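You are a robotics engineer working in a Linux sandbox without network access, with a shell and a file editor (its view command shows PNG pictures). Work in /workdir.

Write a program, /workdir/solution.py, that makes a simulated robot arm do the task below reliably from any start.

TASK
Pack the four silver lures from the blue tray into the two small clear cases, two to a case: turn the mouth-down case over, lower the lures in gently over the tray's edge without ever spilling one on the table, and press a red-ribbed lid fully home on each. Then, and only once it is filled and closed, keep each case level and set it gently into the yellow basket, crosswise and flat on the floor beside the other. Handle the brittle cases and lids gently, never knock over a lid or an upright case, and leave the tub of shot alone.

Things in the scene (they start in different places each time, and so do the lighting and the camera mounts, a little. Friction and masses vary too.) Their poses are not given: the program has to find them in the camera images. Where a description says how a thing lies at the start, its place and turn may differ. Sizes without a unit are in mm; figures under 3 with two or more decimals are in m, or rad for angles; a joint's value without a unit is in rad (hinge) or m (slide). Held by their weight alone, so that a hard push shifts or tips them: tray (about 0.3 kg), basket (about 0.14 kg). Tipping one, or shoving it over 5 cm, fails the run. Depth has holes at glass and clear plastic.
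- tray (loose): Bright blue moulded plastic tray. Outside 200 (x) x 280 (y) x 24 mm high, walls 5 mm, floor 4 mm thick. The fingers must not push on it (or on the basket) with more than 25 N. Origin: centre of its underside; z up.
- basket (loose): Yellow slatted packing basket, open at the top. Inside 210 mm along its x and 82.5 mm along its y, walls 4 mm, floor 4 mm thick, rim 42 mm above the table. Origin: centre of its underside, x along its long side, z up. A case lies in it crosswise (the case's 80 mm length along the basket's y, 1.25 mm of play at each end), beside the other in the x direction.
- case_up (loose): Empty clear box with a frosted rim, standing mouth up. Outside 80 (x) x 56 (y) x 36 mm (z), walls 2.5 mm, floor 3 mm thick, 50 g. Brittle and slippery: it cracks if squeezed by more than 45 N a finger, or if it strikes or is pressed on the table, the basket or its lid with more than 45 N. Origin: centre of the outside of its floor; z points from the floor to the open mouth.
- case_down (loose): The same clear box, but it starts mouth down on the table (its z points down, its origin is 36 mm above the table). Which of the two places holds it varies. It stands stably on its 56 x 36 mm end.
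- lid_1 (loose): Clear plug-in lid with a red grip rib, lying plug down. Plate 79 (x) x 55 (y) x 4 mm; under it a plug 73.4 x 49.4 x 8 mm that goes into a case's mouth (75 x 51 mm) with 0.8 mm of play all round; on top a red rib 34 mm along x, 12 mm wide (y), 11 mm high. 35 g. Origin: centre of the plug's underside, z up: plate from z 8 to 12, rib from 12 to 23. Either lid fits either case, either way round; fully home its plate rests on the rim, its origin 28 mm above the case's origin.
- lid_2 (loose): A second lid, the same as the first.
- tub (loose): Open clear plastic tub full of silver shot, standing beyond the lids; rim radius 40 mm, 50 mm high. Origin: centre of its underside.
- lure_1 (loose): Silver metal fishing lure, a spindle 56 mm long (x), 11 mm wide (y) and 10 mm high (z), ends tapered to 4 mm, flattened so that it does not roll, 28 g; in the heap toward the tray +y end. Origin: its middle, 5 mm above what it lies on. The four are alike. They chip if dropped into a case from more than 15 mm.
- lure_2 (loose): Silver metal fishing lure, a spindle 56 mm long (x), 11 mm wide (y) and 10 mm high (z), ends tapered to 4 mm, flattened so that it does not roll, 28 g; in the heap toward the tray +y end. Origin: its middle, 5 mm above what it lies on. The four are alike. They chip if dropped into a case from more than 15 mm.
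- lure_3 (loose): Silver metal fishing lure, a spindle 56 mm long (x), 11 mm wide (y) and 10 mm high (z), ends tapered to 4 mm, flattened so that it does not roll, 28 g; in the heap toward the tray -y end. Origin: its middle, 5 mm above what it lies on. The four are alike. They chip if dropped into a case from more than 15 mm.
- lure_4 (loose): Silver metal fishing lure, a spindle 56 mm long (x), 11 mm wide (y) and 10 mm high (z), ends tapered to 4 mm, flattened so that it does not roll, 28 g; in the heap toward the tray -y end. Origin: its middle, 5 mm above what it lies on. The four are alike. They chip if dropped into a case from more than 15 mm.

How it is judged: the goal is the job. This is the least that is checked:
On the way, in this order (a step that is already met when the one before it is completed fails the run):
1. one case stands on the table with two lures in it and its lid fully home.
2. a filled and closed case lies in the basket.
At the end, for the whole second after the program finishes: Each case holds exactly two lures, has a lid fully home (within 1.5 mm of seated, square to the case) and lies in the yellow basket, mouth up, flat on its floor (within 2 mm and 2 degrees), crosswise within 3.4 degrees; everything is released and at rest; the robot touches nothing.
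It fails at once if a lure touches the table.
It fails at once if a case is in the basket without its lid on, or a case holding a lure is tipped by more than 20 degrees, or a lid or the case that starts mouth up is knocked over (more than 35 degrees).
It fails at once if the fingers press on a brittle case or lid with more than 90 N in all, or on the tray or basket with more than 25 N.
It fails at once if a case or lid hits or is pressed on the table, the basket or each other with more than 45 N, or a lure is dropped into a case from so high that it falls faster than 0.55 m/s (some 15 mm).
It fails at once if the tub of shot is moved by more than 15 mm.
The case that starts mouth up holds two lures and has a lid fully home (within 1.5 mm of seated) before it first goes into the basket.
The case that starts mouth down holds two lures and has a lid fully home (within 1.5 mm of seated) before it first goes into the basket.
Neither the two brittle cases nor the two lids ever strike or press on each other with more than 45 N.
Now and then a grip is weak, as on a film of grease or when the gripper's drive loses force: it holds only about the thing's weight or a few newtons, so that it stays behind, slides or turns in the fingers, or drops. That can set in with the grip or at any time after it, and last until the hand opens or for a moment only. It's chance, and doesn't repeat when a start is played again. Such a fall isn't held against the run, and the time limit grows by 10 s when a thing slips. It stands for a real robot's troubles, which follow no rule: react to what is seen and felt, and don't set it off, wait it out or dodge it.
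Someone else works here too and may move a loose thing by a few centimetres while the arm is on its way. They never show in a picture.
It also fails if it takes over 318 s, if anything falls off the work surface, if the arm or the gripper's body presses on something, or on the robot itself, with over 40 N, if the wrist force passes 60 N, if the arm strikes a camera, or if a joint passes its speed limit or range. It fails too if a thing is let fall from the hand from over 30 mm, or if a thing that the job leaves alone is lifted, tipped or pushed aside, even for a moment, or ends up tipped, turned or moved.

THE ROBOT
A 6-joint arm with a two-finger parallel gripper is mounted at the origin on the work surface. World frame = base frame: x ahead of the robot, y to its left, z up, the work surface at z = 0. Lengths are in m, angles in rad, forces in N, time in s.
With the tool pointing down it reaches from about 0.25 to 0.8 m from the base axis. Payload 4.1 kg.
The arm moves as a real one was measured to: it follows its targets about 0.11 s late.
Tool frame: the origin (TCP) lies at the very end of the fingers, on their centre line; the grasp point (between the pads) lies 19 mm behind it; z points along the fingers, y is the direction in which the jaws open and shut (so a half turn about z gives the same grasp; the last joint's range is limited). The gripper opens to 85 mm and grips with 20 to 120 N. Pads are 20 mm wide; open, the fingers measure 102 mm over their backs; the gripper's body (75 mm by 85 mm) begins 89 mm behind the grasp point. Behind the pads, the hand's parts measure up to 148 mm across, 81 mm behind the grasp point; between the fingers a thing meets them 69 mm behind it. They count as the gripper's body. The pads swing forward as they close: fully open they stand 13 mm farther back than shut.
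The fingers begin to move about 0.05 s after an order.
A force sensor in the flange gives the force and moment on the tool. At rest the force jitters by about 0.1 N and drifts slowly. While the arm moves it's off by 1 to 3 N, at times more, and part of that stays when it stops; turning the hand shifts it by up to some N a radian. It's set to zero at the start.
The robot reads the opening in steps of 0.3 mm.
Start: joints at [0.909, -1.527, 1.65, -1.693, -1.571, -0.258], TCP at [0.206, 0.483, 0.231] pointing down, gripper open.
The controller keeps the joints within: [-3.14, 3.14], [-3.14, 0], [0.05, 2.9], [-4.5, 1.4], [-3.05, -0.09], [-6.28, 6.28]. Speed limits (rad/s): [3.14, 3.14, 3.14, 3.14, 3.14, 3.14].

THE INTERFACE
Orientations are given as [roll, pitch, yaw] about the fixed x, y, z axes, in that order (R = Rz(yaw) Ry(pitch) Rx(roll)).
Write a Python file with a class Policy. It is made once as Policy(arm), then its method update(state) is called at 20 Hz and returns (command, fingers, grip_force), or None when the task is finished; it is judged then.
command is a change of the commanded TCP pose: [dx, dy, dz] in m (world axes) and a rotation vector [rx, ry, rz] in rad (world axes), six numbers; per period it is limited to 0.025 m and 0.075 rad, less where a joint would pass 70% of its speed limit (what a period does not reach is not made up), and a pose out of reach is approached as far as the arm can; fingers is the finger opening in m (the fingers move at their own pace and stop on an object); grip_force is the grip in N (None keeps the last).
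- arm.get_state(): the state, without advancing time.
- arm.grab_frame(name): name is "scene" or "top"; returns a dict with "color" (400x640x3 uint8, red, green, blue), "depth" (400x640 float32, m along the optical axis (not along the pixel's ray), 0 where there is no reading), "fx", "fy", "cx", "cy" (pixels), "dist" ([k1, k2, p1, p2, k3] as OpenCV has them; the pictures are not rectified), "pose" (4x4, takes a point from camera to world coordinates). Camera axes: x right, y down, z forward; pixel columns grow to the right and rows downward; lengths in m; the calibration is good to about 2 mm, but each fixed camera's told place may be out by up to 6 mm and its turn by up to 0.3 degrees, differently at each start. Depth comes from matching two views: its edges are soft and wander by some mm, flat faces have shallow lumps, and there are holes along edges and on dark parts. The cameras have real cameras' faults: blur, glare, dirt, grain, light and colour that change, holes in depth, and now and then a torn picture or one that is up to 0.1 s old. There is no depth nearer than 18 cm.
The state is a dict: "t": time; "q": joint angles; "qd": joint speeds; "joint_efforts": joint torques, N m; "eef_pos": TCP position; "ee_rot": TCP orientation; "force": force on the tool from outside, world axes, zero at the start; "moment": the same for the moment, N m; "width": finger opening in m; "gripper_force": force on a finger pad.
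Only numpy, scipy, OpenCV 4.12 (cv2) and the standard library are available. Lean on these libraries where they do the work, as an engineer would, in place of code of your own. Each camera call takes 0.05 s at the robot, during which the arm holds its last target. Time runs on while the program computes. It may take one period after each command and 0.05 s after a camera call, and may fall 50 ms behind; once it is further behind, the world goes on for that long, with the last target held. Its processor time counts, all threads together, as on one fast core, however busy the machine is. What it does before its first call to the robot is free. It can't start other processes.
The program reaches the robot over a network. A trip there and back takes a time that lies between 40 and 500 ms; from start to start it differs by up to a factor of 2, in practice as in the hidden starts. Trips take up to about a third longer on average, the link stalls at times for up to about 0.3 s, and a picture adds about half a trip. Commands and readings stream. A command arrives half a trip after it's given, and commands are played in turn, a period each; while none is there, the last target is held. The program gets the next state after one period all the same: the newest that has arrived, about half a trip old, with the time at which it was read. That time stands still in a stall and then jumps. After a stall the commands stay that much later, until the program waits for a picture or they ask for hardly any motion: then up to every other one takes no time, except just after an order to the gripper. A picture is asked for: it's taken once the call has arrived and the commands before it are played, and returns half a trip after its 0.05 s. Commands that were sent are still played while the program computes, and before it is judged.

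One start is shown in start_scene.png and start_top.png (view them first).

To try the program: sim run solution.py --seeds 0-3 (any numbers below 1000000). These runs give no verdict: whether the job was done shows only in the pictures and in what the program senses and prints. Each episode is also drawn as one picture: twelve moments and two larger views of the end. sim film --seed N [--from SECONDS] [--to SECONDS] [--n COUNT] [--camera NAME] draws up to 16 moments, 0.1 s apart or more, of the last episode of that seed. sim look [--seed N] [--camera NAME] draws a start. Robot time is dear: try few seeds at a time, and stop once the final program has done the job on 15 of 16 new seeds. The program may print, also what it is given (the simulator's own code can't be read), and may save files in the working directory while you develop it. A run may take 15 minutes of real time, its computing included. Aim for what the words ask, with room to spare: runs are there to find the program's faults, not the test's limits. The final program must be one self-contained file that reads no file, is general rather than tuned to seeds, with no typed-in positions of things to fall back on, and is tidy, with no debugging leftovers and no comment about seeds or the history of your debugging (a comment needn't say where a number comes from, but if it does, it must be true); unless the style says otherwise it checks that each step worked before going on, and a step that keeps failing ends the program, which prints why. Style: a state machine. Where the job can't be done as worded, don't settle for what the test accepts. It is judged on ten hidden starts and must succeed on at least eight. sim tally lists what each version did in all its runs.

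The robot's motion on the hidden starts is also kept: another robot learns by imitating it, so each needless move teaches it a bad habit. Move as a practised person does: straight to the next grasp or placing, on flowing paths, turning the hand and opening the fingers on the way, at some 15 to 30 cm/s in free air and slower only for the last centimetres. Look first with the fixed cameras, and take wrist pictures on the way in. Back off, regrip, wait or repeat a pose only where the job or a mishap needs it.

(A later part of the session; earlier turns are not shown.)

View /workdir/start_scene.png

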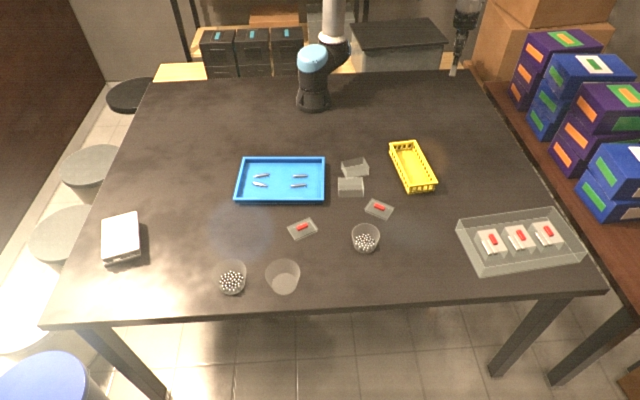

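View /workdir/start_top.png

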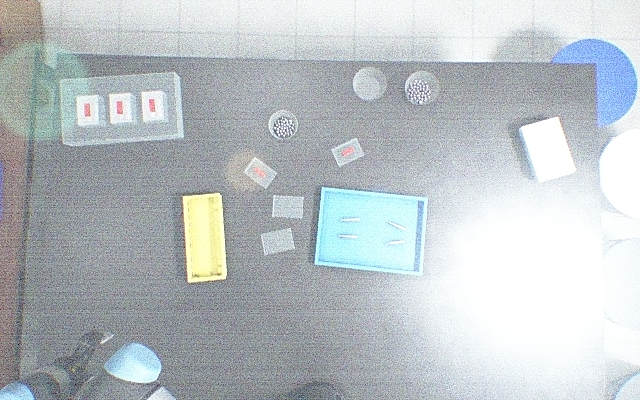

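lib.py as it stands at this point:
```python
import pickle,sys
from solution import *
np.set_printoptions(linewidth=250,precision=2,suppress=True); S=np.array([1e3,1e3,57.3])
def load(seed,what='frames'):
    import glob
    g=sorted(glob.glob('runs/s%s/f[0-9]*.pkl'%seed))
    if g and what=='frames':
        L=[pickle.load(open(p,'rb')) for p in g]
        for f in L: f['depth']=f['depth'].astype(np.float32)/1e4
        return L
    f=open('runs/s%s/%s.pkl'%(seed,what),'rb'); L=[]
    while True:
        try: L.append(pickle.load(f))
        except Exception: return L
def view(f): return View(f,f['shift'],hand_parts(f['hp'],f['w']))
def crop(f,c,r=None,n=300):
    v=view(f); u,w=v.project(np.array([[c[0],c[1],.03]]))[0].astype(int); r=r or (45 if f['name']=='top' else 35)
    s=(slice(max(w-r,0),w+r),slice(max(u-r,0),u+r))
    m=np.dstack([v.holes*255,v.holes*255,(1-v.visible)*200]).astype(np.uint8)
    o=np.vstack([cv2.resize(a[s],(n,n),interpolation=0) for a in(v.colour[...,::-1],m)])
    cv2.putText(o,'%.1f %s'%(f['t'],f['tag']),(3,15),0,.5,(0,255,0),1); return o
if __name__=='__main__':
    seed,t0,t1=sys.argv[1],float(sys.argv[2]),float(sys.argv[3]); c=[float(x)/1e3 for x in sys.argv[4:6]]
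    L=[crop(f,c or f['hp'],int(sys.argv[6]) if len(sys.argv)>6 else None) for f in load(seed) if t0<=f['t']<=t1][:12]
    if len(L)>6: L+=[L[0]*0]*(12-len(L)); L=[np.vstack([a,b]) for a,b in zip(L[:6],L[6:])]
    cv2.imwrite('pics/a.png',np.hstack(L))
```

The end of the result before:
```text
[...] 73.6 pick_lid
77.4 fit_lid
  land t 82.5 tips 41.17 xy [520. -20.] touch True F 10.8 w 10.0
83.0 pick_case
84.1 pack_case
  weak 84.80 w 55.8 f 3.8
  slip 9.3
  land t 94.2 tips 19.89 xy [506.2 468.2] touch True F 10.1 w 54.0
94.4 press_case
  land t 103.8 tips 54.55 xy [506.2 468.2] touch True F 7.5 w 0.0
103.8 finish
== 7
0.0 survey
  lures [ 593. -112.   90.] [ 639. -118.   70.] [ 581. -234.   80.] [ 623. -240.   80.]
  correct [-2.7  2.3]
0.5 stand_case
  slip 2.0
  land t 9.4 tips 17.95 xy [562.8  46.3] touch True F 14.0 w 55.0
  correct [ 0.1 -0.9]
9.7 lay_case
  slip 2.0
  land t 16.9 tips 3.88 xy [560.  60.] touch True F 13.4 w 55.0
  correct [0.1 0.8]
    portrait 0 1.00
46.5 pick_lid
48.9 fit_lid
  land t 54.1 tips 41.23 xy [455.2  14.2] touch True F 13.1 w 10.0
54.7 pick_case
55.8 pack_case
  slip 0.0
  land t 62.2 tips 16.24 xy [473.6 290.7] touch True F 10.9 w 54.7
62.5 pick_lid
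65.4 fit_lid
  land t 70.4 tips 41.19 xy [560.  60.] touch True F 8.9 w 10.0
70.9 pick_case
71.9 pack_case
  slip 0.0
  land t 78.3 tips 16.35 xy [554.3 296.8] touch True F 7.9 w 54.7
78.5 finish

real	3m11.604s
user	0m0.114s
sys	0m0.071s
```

```bash
cd /workdir; grep -e measure -e walls -e '^[0-9]' -e correct runs/s5/log.txt | cut -c1-100 | tail -62; python3 - <<'E'
from lib import *
for tag,st,p,w in load(5,'states'):
    if 61.9<st['t']<66 or 101.6<st['t']<104.6: print('%.2f'%st['t'],p[:4]*[1e3,1e3,1e3,57.3],(st['eef_pos']-tcp(p))*1e3,np.degrees((Rotation.from_euler('xyz',st['ee_rot'])*orientation(p).inv()).as_rotvec()),st['force'],st['moment'])
E
```

```bash
cd /workdir; python3 - <<'E'
from lib import *
F=[f for f in load(5) if f['name']=='top' and 50<f['t']<100]; print([(f['t'],f['tag']) for f in F])
L=[]
for f,c,sh in ((F[0],(.432,.217,1.258),box(*FLAT)),(F[-2],(.4404,-.0401,1.37),box(*FLAT)),(F[0],(.655,.272,2.04),Lid(0,0).shape()),(F[0],(.6786,.055,1.68),Lid(0,0).shape())):
    v=view(f); c=np.array(c); c=(v.fit_walls(c) if c[1]<0 else v.fit_outline(sh,c)); print(c[0]*S,c[1]); c=c[0]
    u,w=v.project(np.array([[c[0],c[1],.02]]))[0].astype(int); o=np.array([u-22,w-22]); col=[]
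    for im in (v.colour[...,::-1],np.dstack([v.holes*200]*3).astype(np.uint8)):
        im=cv2.resize(im[w-22:w+22,u-22:u+22],None,fx=10,fy=10,interpolation=0)
        k=(v.project(placed(sh,c))-o+.5)*10
        for kk in(k[::2],k[1::2]): cv2.polylines(im,[cv2.convexHull(np.int32(kk))],1,(0,0,255),1)
        col.append(im)
    L.append(np.vstack(col))
cv2.imwrite('pics/a.png',np.hstack(L))
E
```

View /workdir/pics/a.png

```text
0.0 survey
  correct [-0.9 -1.8]
0.5 stand_case
  measure Case [429.5 216.3  72.1] True
  measure Lid [676.8  54.   96.1] True
  measure Lid [653.1 271.2 116.9] True
10.4 lay_case
17.4 pick_lure
    walls 0.12
  measure Case [438.2 -41.   78.1] True
  correct [1.8 1. ]
  measure Case [431.3 217.3  72.1] True
20.6 place_lure
25.6 pick_lure
  measure Case [432. 217.  72.] True
28.8 place_lure
33.9 pick_lure
    walls 0.12
  measure Case [440.  -40.   78.1] True
  measure Case [432.1 217.1  71.9] True
37.6 place_lure
37.8 recover
    walls 0.12
  measure Case [440.  -40.   78.1] True
  measure Case [432. 217.  72.] True
  measure Lid [678.7  55.   96.1] True
  measure Lid [655.  272.2 116.9] True
  measure Thing [449.5 418.4 173.5] True
  measure Thing [ 620.9 -182.8    0. ] True
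41.4 pick_lure
    walls 0.12
  measure Case [440.  -40.   78.1] True
44.4 place_lure
48.5 pick_lure
    walls 0.14
  measure Case [440.4 -40.1  78.1] True
  measure Case [432. 217.  72.] True
  measure Lid [678.7  55.   96. ] True
  measure Lid [655.  272.2 116.9] True
  measure Thing [449.9 418.5 173.5] True
51.1 place_lure
56.2 pick_lid
  measure Case [432. 217.  72.] True
59.1 fit_lid
81.4 press_lid
85.1 pick_case
  measure Thing [450.2 418.3 173.4] True
87.6 pack_case
    walls 0.14
  measure Case [440.4 -40.1  78. ] True
  measure Lid [655.  272.2 116.9] True
94.5 pick_lid
    walls 0.14
  measure Case [440.4 -40.1  78.1] True
97.5 fit_lid
118.5 pick_case
  measure Thing [447.2 418.7 173.4] True
119.5 pack_case
126.8 finish
61.92 [431.99 216.97  77.2   72.01] [-0.02  0.    1.2 ] [-0.01  0.01 -0.  ] [-0.17 -0.64  0.1 ] [-0.04  0.06  0.02]
61.97 [431.99 216.97  76.9   72.01] [-0.02  0.    1.21] [-0.01  0.01 -0.  ] [-0.09 -0.75 -0.07] [-0.03  0.03  0.02]
62.02 [431.99 216.97  76.6   72.01] [-0.02  0.    1.22] [-0.01  0.01 -0.  ] [-0.08 -0.82  0.44] [-0.06  0.04  0.02]
62.07 [431.99 216.97  76.3   72.01] [-0.03  0.    1.21] [-0.01  0.01 -0.  ] [-0.39 -0.66 -0.06] [-0.06  0.06  0.05]
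62.11 [431.99 216.97  76.    72.01] [-0.02  0.    1.27] [-0.01  0.01 -0.  ] [-0.15 -0.74 -0.5 ] [-0.04  0.02  0.02]
62.16 [431.99 216.97  75.7   72.01] [-0.03  0.    1.26] [-0.01  0.01 -0.  ] [-0.49 -0.42 -0.28] [-0.04  0.03  0.03]
62.21 [431.99 216.97  75.4   72.01] [-0.03  0.    1.26] [-0.01  0.01 -0.  ] [-0.64  0.13 -0.38] [-0.01  0.01  0.  ]
62.26 [431.99 216.97  75.1   72.01] [-0.03  0.    1.26] [-0.01  0.01 -0.  ] [ 0.03 -0.09 -0.18] [ 0.01  0.01 -0.01]
62.31 [431.99 216.97  74.8   72.01] [-0.03  0.    1.26] [-0.01  0.01 -0.  ] [-0.32 -0.04 -0.06] [0.02 0.03 0.01]
62.37 [431.99 216.97  74.5   72.01] [-0.03  0.    1.21] [-0.01  0.01 -0.  ] [-0.54 -0.17  0.16] [-0.01  0.04 -0.  ]
62.42 [431.99 216.97  74.2   72.01] [-0.03  0.    1.21] [-0.01  0.01 -0.  ] [-0.24  0.12  0.04] [-0.01  0.04  0.  ]
62.46 [431.99 216.97  73.9   72.01] [-0.03  0.    1.26] [-0.01  0.01 -0.  ] [-0.41 -0.64  0.61] [-0.05  0.04  0.02]
62.52 [431.99 216.97  73.6   72.01] [-0.03  0.    1.21] [-0.01  0.01 -0.  ] [-0.64 -0.38  0.78] [-0.05  0.07  0.01]
62.57 [431.99 216.97  73.3   72.01] [-0.02  0.    1.22] [-0.01  0.01 -0.  ] [-0.45 -0.09  1.  ] [-0.03  0.09  0.  ]
62.62 [431.99 216.97  73.    72.01] [-0.02  0.    1.22] [-0.01  0.01 -0.  ] [-0.77 -0.44  0.8 ] [-0.03  0.1   0.  ]
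62.66 [431.99 216.97  72.7   72.01] [-0.03  0.    1.26] [-0.01  0.01 -0.  ] [-0.55 -0.8   0.17] [-0.04  0.05  0.02]
62.71 [431.99 216.97  72.4   72.01] [-0.03  0.    1.26] [-0.01  0.01 -0.  ] [-0.08 -0.78  0.63] [-0.03  0.04  0.02]
62.77 [431.99 216.97  72.1   72.01] [-0.03  0.    1.21] [-0.01  0.01 -0.  ] [ 0.34 -0.85  0.46] [-0.04  0.01  0.03]
62.82 [431.99 216.97  71.8   72.01] [-0.02  0.    1.22] [-0.01  0.01 -0.  ] [ 0.42 -0.5   0.48] [-0.07  0.03  0.03]
62.86 [431.99 216.97  71.5   72.01] [-0.03  0.    1.26] [-0.01  0.01 -0.  ] [ 0.46 -0.7   0.83] [-0.08  0.02  0.03]
62.92 [431.99 216.97  71.2   72.01] [-0.03  0.    1.21] [-0.01  0.01 -0.  ] [ 0.19 -1.1   0.45] [-0.07  0.03  0.03]
62.97 [431.99 216.97  70.9   72.01] [-0.01  0.    1.23] [-0.01  0.   -0.  ] [-0.48 -0.83  3.09] [-0.13  0.23  0.01]
63.01 [431.99 216.97  72.01  72.01] [ 0.09  0.02 -0.  ] [-0.   -0.02  0.  ] [-1.34 -1.43  6.7 ] [-0.18  0.46  0.05]
63.07 [431.99 216.97  72.01  72.01] [ 0.25  0.05 -0.13] [ 0.   -0.05  0.  ] [-2.96 -1.67 11.35] [-0.3   0.84  0.04]
63.11 [431.99 216.97  72.01  72.01] [ 0.36  0.07 -0.19] [ 0.   -0.07  0.  ] [-3.49 -2.12 14.01] [-0.34  1.04  0.04]
63.17 [431.99 216.97  72.01  72.01] [ 0.32  0.08 -0.03] [ 0.01 -0.07  0.  ] [-0.91 -0.82  6.6 ] [-0.11  0.29  0.04]
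63.22 [431.99 216.97  71.61  72.01] [0.29 0.08 0.51] [ 0.01 -0.06  0.  ] [ 0.55 -0.2   2.38] [-0.02 -0.16  0.05]
63.27 [431.99 216.97  71.61  72.01] [0.21 0.05 0.53] [ 0.   -0.04  0.  ] [ 0.4  -0.72  2.14] [-0.02 -0.11  0.05]
63.32 [431.99 216.97  71.61  72.01] [0.2  0.04 0.54] [ 0.   -0.04 -0.  ] [ 0.09 -0.67  2.26] [-0.01 -0.14  0.03]
63.37 [431.99 216.97  71.61  72.01] [0.22 0.04 0.45] [ 0.   -0.04 -0.  ] [-0.9  -1.04  5.15] [-0.1   0.22  0.  ]
63.42 [431.99 216.97  71.61  72.01] [0.23 0.04 0.4 ] [ 0.   -0.04  0.  ] [-2.13 -1.25  7.47] [-0.19  0.5   0.02]
63.46 [431.99 216.97  71.61  72.01] [0.23 0.05 0.38] [ 0.   -0.04  0.  ] [-2.22 -1.31  7.5 ] [-0.22  0.59  0.02]
63.52 [431.99 216.97  71.61  72.01] [0.24 0.04 0.38] [ 0.   -0.05  0.  ] [-2.32 -1.21  7.75] [-0.23  0.61  0.02]
63.56 [431.99 216.97  71.61  72.01] [0.24 0.04 0.38] [ 0.   -0.05  0.  ] [-2.15 -1.22  7.95] [-0.22  0.62  0.03]
63.62 [431.99 216.97  71.61  72.01] [0.24 0.04 0.38] [ 0.   -0.05  0.  ] [-2.38 -1.32  7.81] [-0.23  0.62  0.02]
63.67 [431.99 216.97  71.61  72.01] [0.24 0.05 0.37] [ 0.   -0.05  0.  ] [-2.37 -1.09  7.84] [-0.24  0.62  0.02]
63.71 [431.99 216.97  71.61  72.01] [0.24 0.05 0.37] [ 0.   -0.05  0.  ] [-2.26 -1.14  7.88] [-0.24  0.6   0.02]
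63.76 [431.99 216.97  71.61  72.01] [0.24 0.05 0.38] [ 0.   -0.05  0.  ] [-2.27 -1.41  8.01] [-0.25  0.62  0.01]
63.82 [431.99 216.97  71.61  72.01] [0.24 0.05 0.38] [ 0.   -0.05  0.  ] [-2.5  -1.35  8.01] [-0.24  0.62  0.02]
63.87 [431.99 216.97  73.61  72.01] [ 0.24  0.05 -1.62] [ 0.   -0.05  0.  ] [-2.56 -1.17  7.83] [-0.24  0.64  0.02]
63.92 [431.99 216.97  73.61  72.01] [ 0.24  0.05 -1.62] [ 0.   -0.05  0.  ] [-2.3  -0.97  7.76] [-0.23  0.62  0.03]
63.96 [431.99 216.97  73.61  72.01] [ 0.22  0.05 -1.6 ] [ 0.   -0.05  0.  ] [-2.04 -0.9   6.64] [-0.19  0.5   0.04]
64.02 [431.99 216.97  73.61  72.01] [ 0.05  0.01 -1.13] [-0.   -0.01 -0.  ] [-0.26 -0.38  0.09] [-0.03  0.07  0.01]
64.07 [431.99 216.97  73.61  72.01] [-0.    0.01 -0.55] [-0. -0.  0.] [-0.94 -0.8   0.23] [-0.04  0.08  0.02]
64.11 [431.99 216.97  73.61  72.01] [ 0.01  0.01 -0.25] [-0. -0.  0.] [-0.62 -0.55  0.1 ] [-0.05  0.05  0.01]
64.17 [431.99 216.97  73.61  72.01] [ 0.    0.01 -0.08] [-0. -0. -0.] [-0.57 -0.74 -0.33] [-0.04  0.05  0.01]
64.22 [431.99 216.97  73.61  72.01] [ 0.01  0.01 -0.03] [-0. -0. -0.] [-0.75 -0.57 -0.16] [-0.04  0.06  0.02]
64.27 [431.99 216.97  73.61  72.01] [-0.02  0.   -0.02] [-0.01  0.   -0.  ] [-0.71 -0.6  -0.18] [-0.04  0.07  0.01]
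64.31 [431.99 216.97  73.61  72.01] [-0.02  0.   -0.02] [-0.01  0.01 -0.  ] [-0.7  -0.7  -0.05] [-0.04  0.05  0.01]
64.37 [431.99 216.97  73.61  72.01] [-0.02  0.   -0.02] [-0.01  0.01 -0.  ] [-0.68 -0.67 -0.01] [-0.03  0.06  0.01]
64.42 [431.99 216.97  73.61  72.01] [-0.03  0.   -0.01] [-0.01  0.01 -0.  ] [-0.64 -0.57  0.12] [-0.03  0.06  0.02]
64.47 [431.99 216.97  73.61  72.01] [-0.03  0.   -0.02] [-0.01  0.01 -0.  ] [-0.68 -0.59 -0.3 ] [-0.04  0.07  0.  ]
64.51 [432.03 216.96  73.61  72.01] [-0.06  0.01 -0.01] [-0.01  0.01 -0.  ] [-0.72 -0.57 -0.06] [-0.03  0.06  0.01]
64.57 [432.13 216.93  73.61  72.01] [-0.17  0.05 -0.02] [-0.01  0.01 -0.  ] [-0.98 -0.61  0.03] [-0.03  0.05  0.02]
64.61 [432.31 216.87  73.61  72.01] [-0.35  0.11 -0.02] [-0.01  0.01 -0.  ] [-0.96 -0.56 -0.02] [-0.03  0.07  0.01]
64.66 [432.53 216.8   73.61  72.01] [-0.55  0.17 -0.02] [-0.01  0.01 -0.  ] [-0.84 -0.66  0.34] [-0.04  0.08  0.01]
64.72 [432.71 216.74  73.61  72.01] [-0.67  0.19 -0.02] [-0.01  0.01 -0.  ] [-0.84 -0.13  0.06] [-0.04  0.07 -0.01]
64.77 [432.82 216.7   73.61  72.01] [-0.67  0.19 -0.02] [-0.01  0.01 -0.  ] [-0.79 -0.31 -0.01] [-0.01  0.08  0.01]
64.82 [432.85 216.69  73.61  72.01] [-0.54  0.16 -0.01] [-0.01  0.01 -0.  ] [-0.77 -0.39  0.03] [-0.04  0.04  0.02]
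64.86 [432.85 216.69  73.31  72.01] [-0.39  0.12  0.29] [-0.01  0.01 -0.  ] [-0.24 -0.56  0.31] [-0.03  0.04  0.01]
64.92 [432.85 216.69  73.01  72.01] [-0.22  0.06  0.58] [-0.01  0.01 -0.  ] [-0.16 -0.19  0.22] [-0.05  0.03  0.02]
64.97 [432.85 216.69  72.71  72.01] [-0.11  0.03  0.87] [-0.01  0.01 -0.  ] [-0.15 -0.08  0.48] [-0.01  0.03  0.01]
65.02 [432.85 216.69  72.41  72.01] [-0.05  0.02  1.08] [-0.  0. -0.] [-0.5  -0.25  0.67] [-0.01  0.07 -0.02]
65.07 [432.85 216.69  72.11  72.01] [-0.03  0.01  1.16] [-0.01  0.   -0.  ] [-0.2   0.24  0.69] [-0.02  0.03 -0.02]
65.12 [432.85 216.69  71.81  72.01] [-0.02  0.    1.19] [-0.01  0.01 -0.  ] [ 0.2  -0.29  0.23] [-0.01  0.03  0.01]
65.17 [432.85 216.69  71.51  72.01] [-0.02  0.    1.21] [-0.01  0.   -0.  ] [ 0.73 -0.2   0.44] [-0.04 -0.    0.01]
65.22 [432.85 216.69  71.21  72.01] [-0.02  0.    1.21] [-0.01  0.01 -0.  ] [ 0.62 -0.3   0.73] [-0.03  0.03  0.02]
65.26 [432.85 216.69  70.91  72.01] [-0.02  0.01  1.27] [-0.  0. -0.] [ 0.11 -0.25  2.52] [-0.05  0.15  0.03]
65.32 [432.85 216.69  72.02  72.01] [0.12 0.03 0.  ] [-0.   -0.02  0.  ] [-1.77 -1.    7.68] [-0.18  0.58  0.01]
65.37 [432.85 216.69  72.02  72.01] [ 0.27  0.06 -0.1 ] [ 0.   -0.05  0.  ] [-2.81 -1.3  11.61] [-0.27  0.89  0.01]
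65.42 [432.85 216.69  72.02  72.01] [ 0.39  0.08 -0.16] [ 0.01 -0.08  0.  ] [-2.76 -1.33 13.92] [-0.29  1.04  0.02]
65.46 [432.85 216.69  72.02  72.01] [ 0.34  0.08 -0.04] [ 0.01 -0.07  0.  ] [-0.67 -0.8   7.78] [-0.12  0.36  0.02]
65.52 [432.85 216.69  71.62  72.01] [0.3  0.07 0.51] [ 0.01 -0.06  0.  ] [ 0.89 -0.47  1.75] [-0.03 -0.2   0.03]
65.56 [432.85 216.69  71.62  72.01] [0.22 0.06 0.53] [ 0.   -0.04  0.  ] [ 0.7  -0.32  1.71] [-0.01 -0.16  0.02]
65.61 [432.85 216.69  71.62  72.01] [0.21 0.04 0.54] [ 0.   -0.04 -0.  ] [ 0.59 -0.47  2.29] [-0.01 -0.15  0.02]
65.67 [432.85 216.69  71.62  72.01] [0.21 0.04 0.46] [ 0.   -0.04 -0.  ] [-0.77 -0.77  5.23] [-0.1   0.25  0.03]
65.71 [432.85 216.69  71.62  72.01] [0.23 0.05 0.41] [ 0.   -0.04  0.  ] [-1.76 -1.07  7.28] [-0.17  0.49  0.02]
65.77 [432.85 216.69  71.62  72.01] [0.24 0.05 0.4 ] [ 0.   -0.05  0.  ] [-2.13 -0.95  7.65] [-0.21  0.63  0.02]
65.82 [432.85 216.69  71.62  72.01] [0.24 0.05 0.39] [ 0.   -0.05  0.  ] [-2.32 -0.9   7.75] [-0.23  0.64  0.02]
65.87 [432.85 216.69  71.62  72.01] [0.24 0.05 0.4 ] [ 0.   -0.05  0.  ] [-2.04 -1.    7.85] [-0.23  0.66  0.01]
65.92 [432.85 216.69  71.62  72.01] [0.26 0.05 0.4 ] [ 0.   -0.05  0.  ] [-2.14 -0.98  7.41] [-0.2   0.53  0.02]
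65.97 [432.85 216.69  71.62  72.01] [0.26 0.06 0.4 ] [ 0.   -0.05  0.  ] [-2.13 -0.9   7.43] [-0.2   0.56  0.01]
101.61 [440.4  -40.13  72.37  78.08] [-0.03  0.01  1.07] [-0.    0.01 -0.  ] [-0.82 -1.15  0.15] [-0.08  0.05  0.03]
101.66 [440.4  -40.13  72.07  78.08] [-0.04  0.01  1.23] [-0.    0.01 -0.  ] [-0.64 -1.22 -0.28] [-0.09  0.05  0.04]
101.71 [440.4  -40.13  71.81  78.08] [-0.03  0.01  1.3 ] [-0.  0. -0.] [-0.21 -1.44 -0.1 ] [-0.09  0.04  0.06]
101.75 [440.4  -40.13  71.6   78.08] [-0.03  0.01  1.3 ] [-0.  0. -0.] [-0.63 -1.12 -0.16] [-0.06  0.04  0.04]
101.81 [440.4  -40.13  71.3   78.08] [-0.03  0.01  1.27] [-0.    0.01 -0.  ] [-1.03 -0.91  0.42] [-0.09  0.09  0.01]
101.86 [440.4  -40.13  71.    78.08] [-0.04  0.01  1.28] [-0.    0.01 -0.  ] [-0.89 -1.16 -0.1 ] [-0.08  0.06  0.04]
101.91 [440.4  -40.13  70.74  78.08] [-0.01 -0.01  1.3 ] [-0.01  0.   -0.  ] [-1.13 -1.32  1.6 ] [-0.08  0.13  0.01]
101.96 [440.4  -40.13  70.55  78.08] [ 0.05 -0.05  1.3 ] [-0.01 -0.01 -0.  ] [-1.11 -1.5   3.2 ] [-0.07  0.23  0.06]
102.01 [440.4  -40.13  71.67  78.08] [ 0.12 -0.09  0.  ] [-0.02 -0.02 -0.  ] [-1.92 -1.67  4.56] [-0.05  0.33  0.04]
102.06 [440.4  -40.13  71.67  78.08] [ 0.18 -0.13 -0.2 ] [-0.03 -0.03 -0.  ] [-2.78 -1.39  5.91] [-0.    0.42  0.04]
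102.10 [440.4  -40.13  71.67  78.08] [ 0.25 -0.16 -0.35] [-0.03 -0.05 -0.  ] [-2.33 -1.83  7.53] [0.02 0.47 0.05]
102.15 [440.4  -40.13  71.67  78.08] [ 0.28 -0.17 -0.45] [-0.03 -0.05 -0.  ] [-2.48 -1.9   7.8 ] [0.01 0.49 0.06]
102.20 [440.4  -40.13  71.27  78.08] [ 0.24 -0.14  0.21] [-0.03 -0.04 -0.  ] [-1.71 -1.56  5.76] [0.14 0.31 0.07]
102.26 [440.4  -40.13  71.27  78.08] [ 0.22 -0.06  0.47] [-0.02 -0.04 -0.  ] [-1.14 -0.85  3.37] [0.17 0.09 0.03]
102.31 [440.4  -40.13  71.27  78.08] [ 0.21 -0.03  0.55] [-0.01 -0.04  0.  ] [-0.22 -0.68  2.7 ] [ 0.16 -0.04  0.02]
102.36 [440.4  -40.13  71.27  78.08] [ 0.23 -0.03  0.54] [-0.01 -0.04  0.  ] [-0.65 -1.18  2.84] [ 0.1  -0.06  0.03]
102.41 [440.4  -40.13  71.27  78.08] [ 0.23 -0.06  0.42] [-0.02 -0.04  0.  ] [-0.85 -1.34  3.86] [0.01 0.05 0.04]
102.46 [440.4  -40.13  71.27  78.08] [ 0.23 -0.09  0.34] [-0.02 -0.04 -0.  ] [-0.93 -1.55  4.39] [0.02 0.12 0.04]
102.50 [440.4  -40.13  71.27  78.08] [ 0.24 -0.1   0.32] [-0.02 -0.04 -0.  ] [-1.05 -1.29  4.45] [0.05 0.15 0.03]
102.56 [440.4  -40.13  71.27  78.08] [ 0.25 -0.1   0.3 ] [-0.02 -0.05 -0.  ] [-1.26 -1.12  4.71] [0.06 0.17 0.04]
102.60 [440.4  -40.13  71.27  78.08] [ 0.25 -0.11  0.3 ] [-0.02 -0.05 -0.  ] [-1.05 -0.99  4.7 ] [0.06 0.19 0.04]
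102.65 [440.4  -40.13  71.27  78.08] [ 0.25 -0.11  0.3 ] [-0.02 -0.05 -0.  ] [-1.17 -0.95  4.7 ] [0.07 0.18 0.05]
102.70 [440.4  -40.13  71.27  78.08] [ 0.25 -0.11  0.3 ] [-0.02 -0.05 -0.  ] [-1.19 -1.07  4.8 ] [0.06 0.18 0.05]
102.75 [440.4  -40.13  71.27  78.08] [ 0.25 -0.11  0.3 ] [-0.02 -0.05 -0.  ] [-1.32 -1.19  4.67] [0.06 0.19 0.06]
102.81 [440.4  -40.13  71.27  78.08] [ 0.24 -0.11  0.3 ] [-0.02 -0.05 -0.  ] [-1.12 -1.08  4.66] [0.06 0.2  0.05]
102.86 [440.4  -40.13  73.27  78.08] [ 0.25 -0.11 -1.7 ] [-0.02 -0.05 -0.  ] [-1.04 -0.94  4.97] [0.07 0.18 0.04]
102.90 [440.4  -40.13  73.27  78.08] [ 0.25 -0.11 -1.7 ] [-0.02 -0.05 -0.  ] [-1.17 -1.09  4.59] [0.06 0.19 0.05]
102.96 [440.4  -40.13  73.27  78.08] [ 0.25 -0.11 -1.7 ] [-0.02 -0.05 -0.  ] [-1.27 -0.89  4.63] [0.07 0.19 0.03]
103.00 [440.4  -40.13  73.27  78.08] [ 0.19 -0.08 -1.6 ] [-0.02 -0.04 -0.  ] [-0.37 -1.05  3.41] [ 0.14 -0.03  0.03]
103.06 [440.4  -40.13  73.27  78.08] [ 0.07 -0.   -0.89] [-0.01 -0.01 -0.  ] [-0.4  -0.48 -0.54] [-0.02  0.04  0.01]
103.10 [440.4  -40.13  73.27  78.08] [ 0.02 -0.01 -0.46] [-0.01 -0.   -0.  ] [-0.52 -0.3  -0.05] [-0.01  0.05  0.01]
103.15 [440.4  -40.13  73.27  78.08] [ 0.   -0.   -0.19] [-0.01 -0.    0.  ] [-0.53 -0.48 -0.57] [-0.04  0.06  0.01]
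103.20 [440.4  -40.13  73.27  78.08] [-0.01 -0.   -0.07] [-0.01 -0.   -0.  ] [-0.88 -0.11 -0.25] [-0.02  0.06 -0.01]
103.26 [440.4  -40.13  73.27  78.08] [-0.01 -0.   -0.03] [-0.01  0.   -0.  ] [-1.29 -0.46 -0.25] [-0.04  0.1  -0.  ]
103.31 [440.4  -40.13  73.27  78.08] [-0.03  0.01 -0.02] [-0.  0. -0.] [-1.09 -0.38 -0.18] [-0.03  0.09 -0.01]
103.35 [440.4  -40.13  73.27  78.08] [-0.04  0.01 -0.02] [-0.    0.01 -0.  ] [-1.11 -0.02 -0.35] [-0.02  0.07  0.01]
103.41 [440.4  -40.13  73.27  78.08] [-0.04  0.01 -0.02] [-0.    0.01 -0.  ] [-1.1  -0.31 -0.23] [-0.02  0.08  0.01]
103.46 [440.4  -40.13  73.27  78.08] [-0.04  0.01 -0.02] [-0.    0.01 -0.  ] [-0.9  -0.43 -0.29] [-0.03  0.07 -0.01]
103.51 [440.42 -40.16  73.27  78.08] [-0.06  0.04 -0.02] [-0.    0.01 -0.  ] [-1.02 -0.23 -0.23] [-0.02  0.08  0.01]
103.56 [440.49 -40.27  73.27  78.08] [-0.13  0.15 -0.02] [-0.    0.01 -0.  ] [-1.04 -0.4  -0.22] [-0.01  0.08  0.  ]
103.61 [440.62 -40.48  73.27  78.08] [-0.26  0.36 -0.01] [-0.    0.01 -0.  ] [-0.85 -0.43 -0.23] [-0.02  0.08 -0.  ]
103.66 [440.79 -40.74  73.27  78.08] [-0.43  0.62 -0.02] [-0.    0.01 -0.  ] [-1.04 -0.27 -0.25] [-0.03  0.09 -0.01]
103.71 [440.95 -40.97  73.27  78.08] [-0.57  0.83 -0.02] [-0.    0.01 -0.  ] [-1.1  -0.15 -0.39] [ 0.    0.09 -0.01]
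103.76 [441.05 -41.13  73.27  78.08] [-0.62  0.91 -0.01] [-0.    0.01  0.  ] [-1.44 -0.4  -0.4 ] [-0.03  0.1  -0.  ]
103.81 [441.08 -41.19  73.27  78.08] [-0.57  0.82 -0.02] [-0.    0.01  0.  ] [-1.31 -0.57 -0.41] [-0.02  0.09 -0.01]
103.86 [441.09 -41.19  73.27  78.08] [-0.44  0.63 -0.01] [-0.    0.01  0.  ] [-1.36 -0.23 -0.81] [-0.01  0.09  0.01]
103.91 [441.09 -41.19  72.97  78.08] [-0.3   0.42  0.29] [-0.    0.01  0.  ] [-0.91 -0.34 -1.11] [-0.    0.05 -0.01]
103.95 [441.09 -41.19  72.67  78.08] [-0.2   0.26  0.58] [-0.    0.01 -0.  ] [-1.1  -0.59 -1.11] [-0.02  0.04 -0.02]
104.00 [441.09 -41.19  72.37  78.08] [-0.12  0.13  0.88] [-0.    0.01 -0.  ] [-0.94 -0.76 -0.9 ] [-0.03  0.03  0.01]
104.06 [441.09 -41.19  72.07  78.08] [-0.06  0.05  1.15] [-0.  0. -0.] [-1.38 -0.77 -0.8 ] [-0.03  0.07  0.  ]
104.10 [441.09 -41.19  71.81  78.08] [-0.04  0.02  1.3 ] [-0.  0. -0.] [-1.22 -0.41 -0.59] [-0.02  0.05 -0.  ]
104.16 [441.09 -41.19  71.54  78.08] [-0.03  0.01  1.3 ] [-0.  0. -0.] [-0.87 -0.18 -0.64] [ 0.02  0.06 -0.02]
104.20 [441.09 -41.19  71.31  78.08] [-0.03  0.01  1.3 ] [-0.  0. -0.] [-1.03 -0.51 -0.3 ] [-0.02  0.1  -0.01]
104.26 [441.09 -41.19  71.01  78.08] [-0.04  0.01  1.26] [-0.    0.01 -0.  ] [-1.54 -0.35 -0.47] [-0.03  0.11 -0.01]
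104.31 [441.09 -41.19  72.08  78.08] [ 0.02 -0.03  0.  ] [-0.01 -0.   -0.  ] [-2.39 -0.51  4.49] [0.05 0.46 0.03]
104.36 [441.09 -41.19  72.08  78.08] [ 0.13 -0.08 -0.11] [-0.02 -0.03  0.  ] [-3.26 -0.21  7.75] [0.16 0.75 0.01]
104.41 [441.09 -41.19  72.08  78.08] [ 0.25 -0.13 -0.2 ] [-0.03 -0.05  0.  ] [-4.32  0.14 11.37] [0.26 0.98 0.02]
104.45 [441.09 -41.19  72.08  78.08] [ 0.33 -0.16 -0.22] [-0.04 -0.06  0.  ] [-3.33  0.02 10.89] [0.22 0.78 0.03]
104.50 [441.09 -41.19  71.68  78.08] [ 0.28 -0.1   0.35] [-0.03 -0.06  0.  ] [-1.4  -0.03  4.25] [0.12 0.15 0.01]
104.56 [441.09 -41.19  71.68  78.08] [ 0.22 -0.07  0.47] [-0.02 -0.04  0.  ] [-0.48 -0.14  0.95] [-0.02 -0.08 -0.  ]
```

```text
[(50.8667, 'pick_lure'), (58.8833, 'pick_lid'), (87.3, 'pick_case'), (94.325, 'pack_case'), (97.2167, 'pick_lid')]
[431.99 217.    72.01] 0.026954177897574125
[440.42 -40.13  78.1 ] 0.14571642277040264
[654.98 272.17 116.91] 0.02601156069364162
[678.71  54.98  96.03] 0.032448377581120944
```

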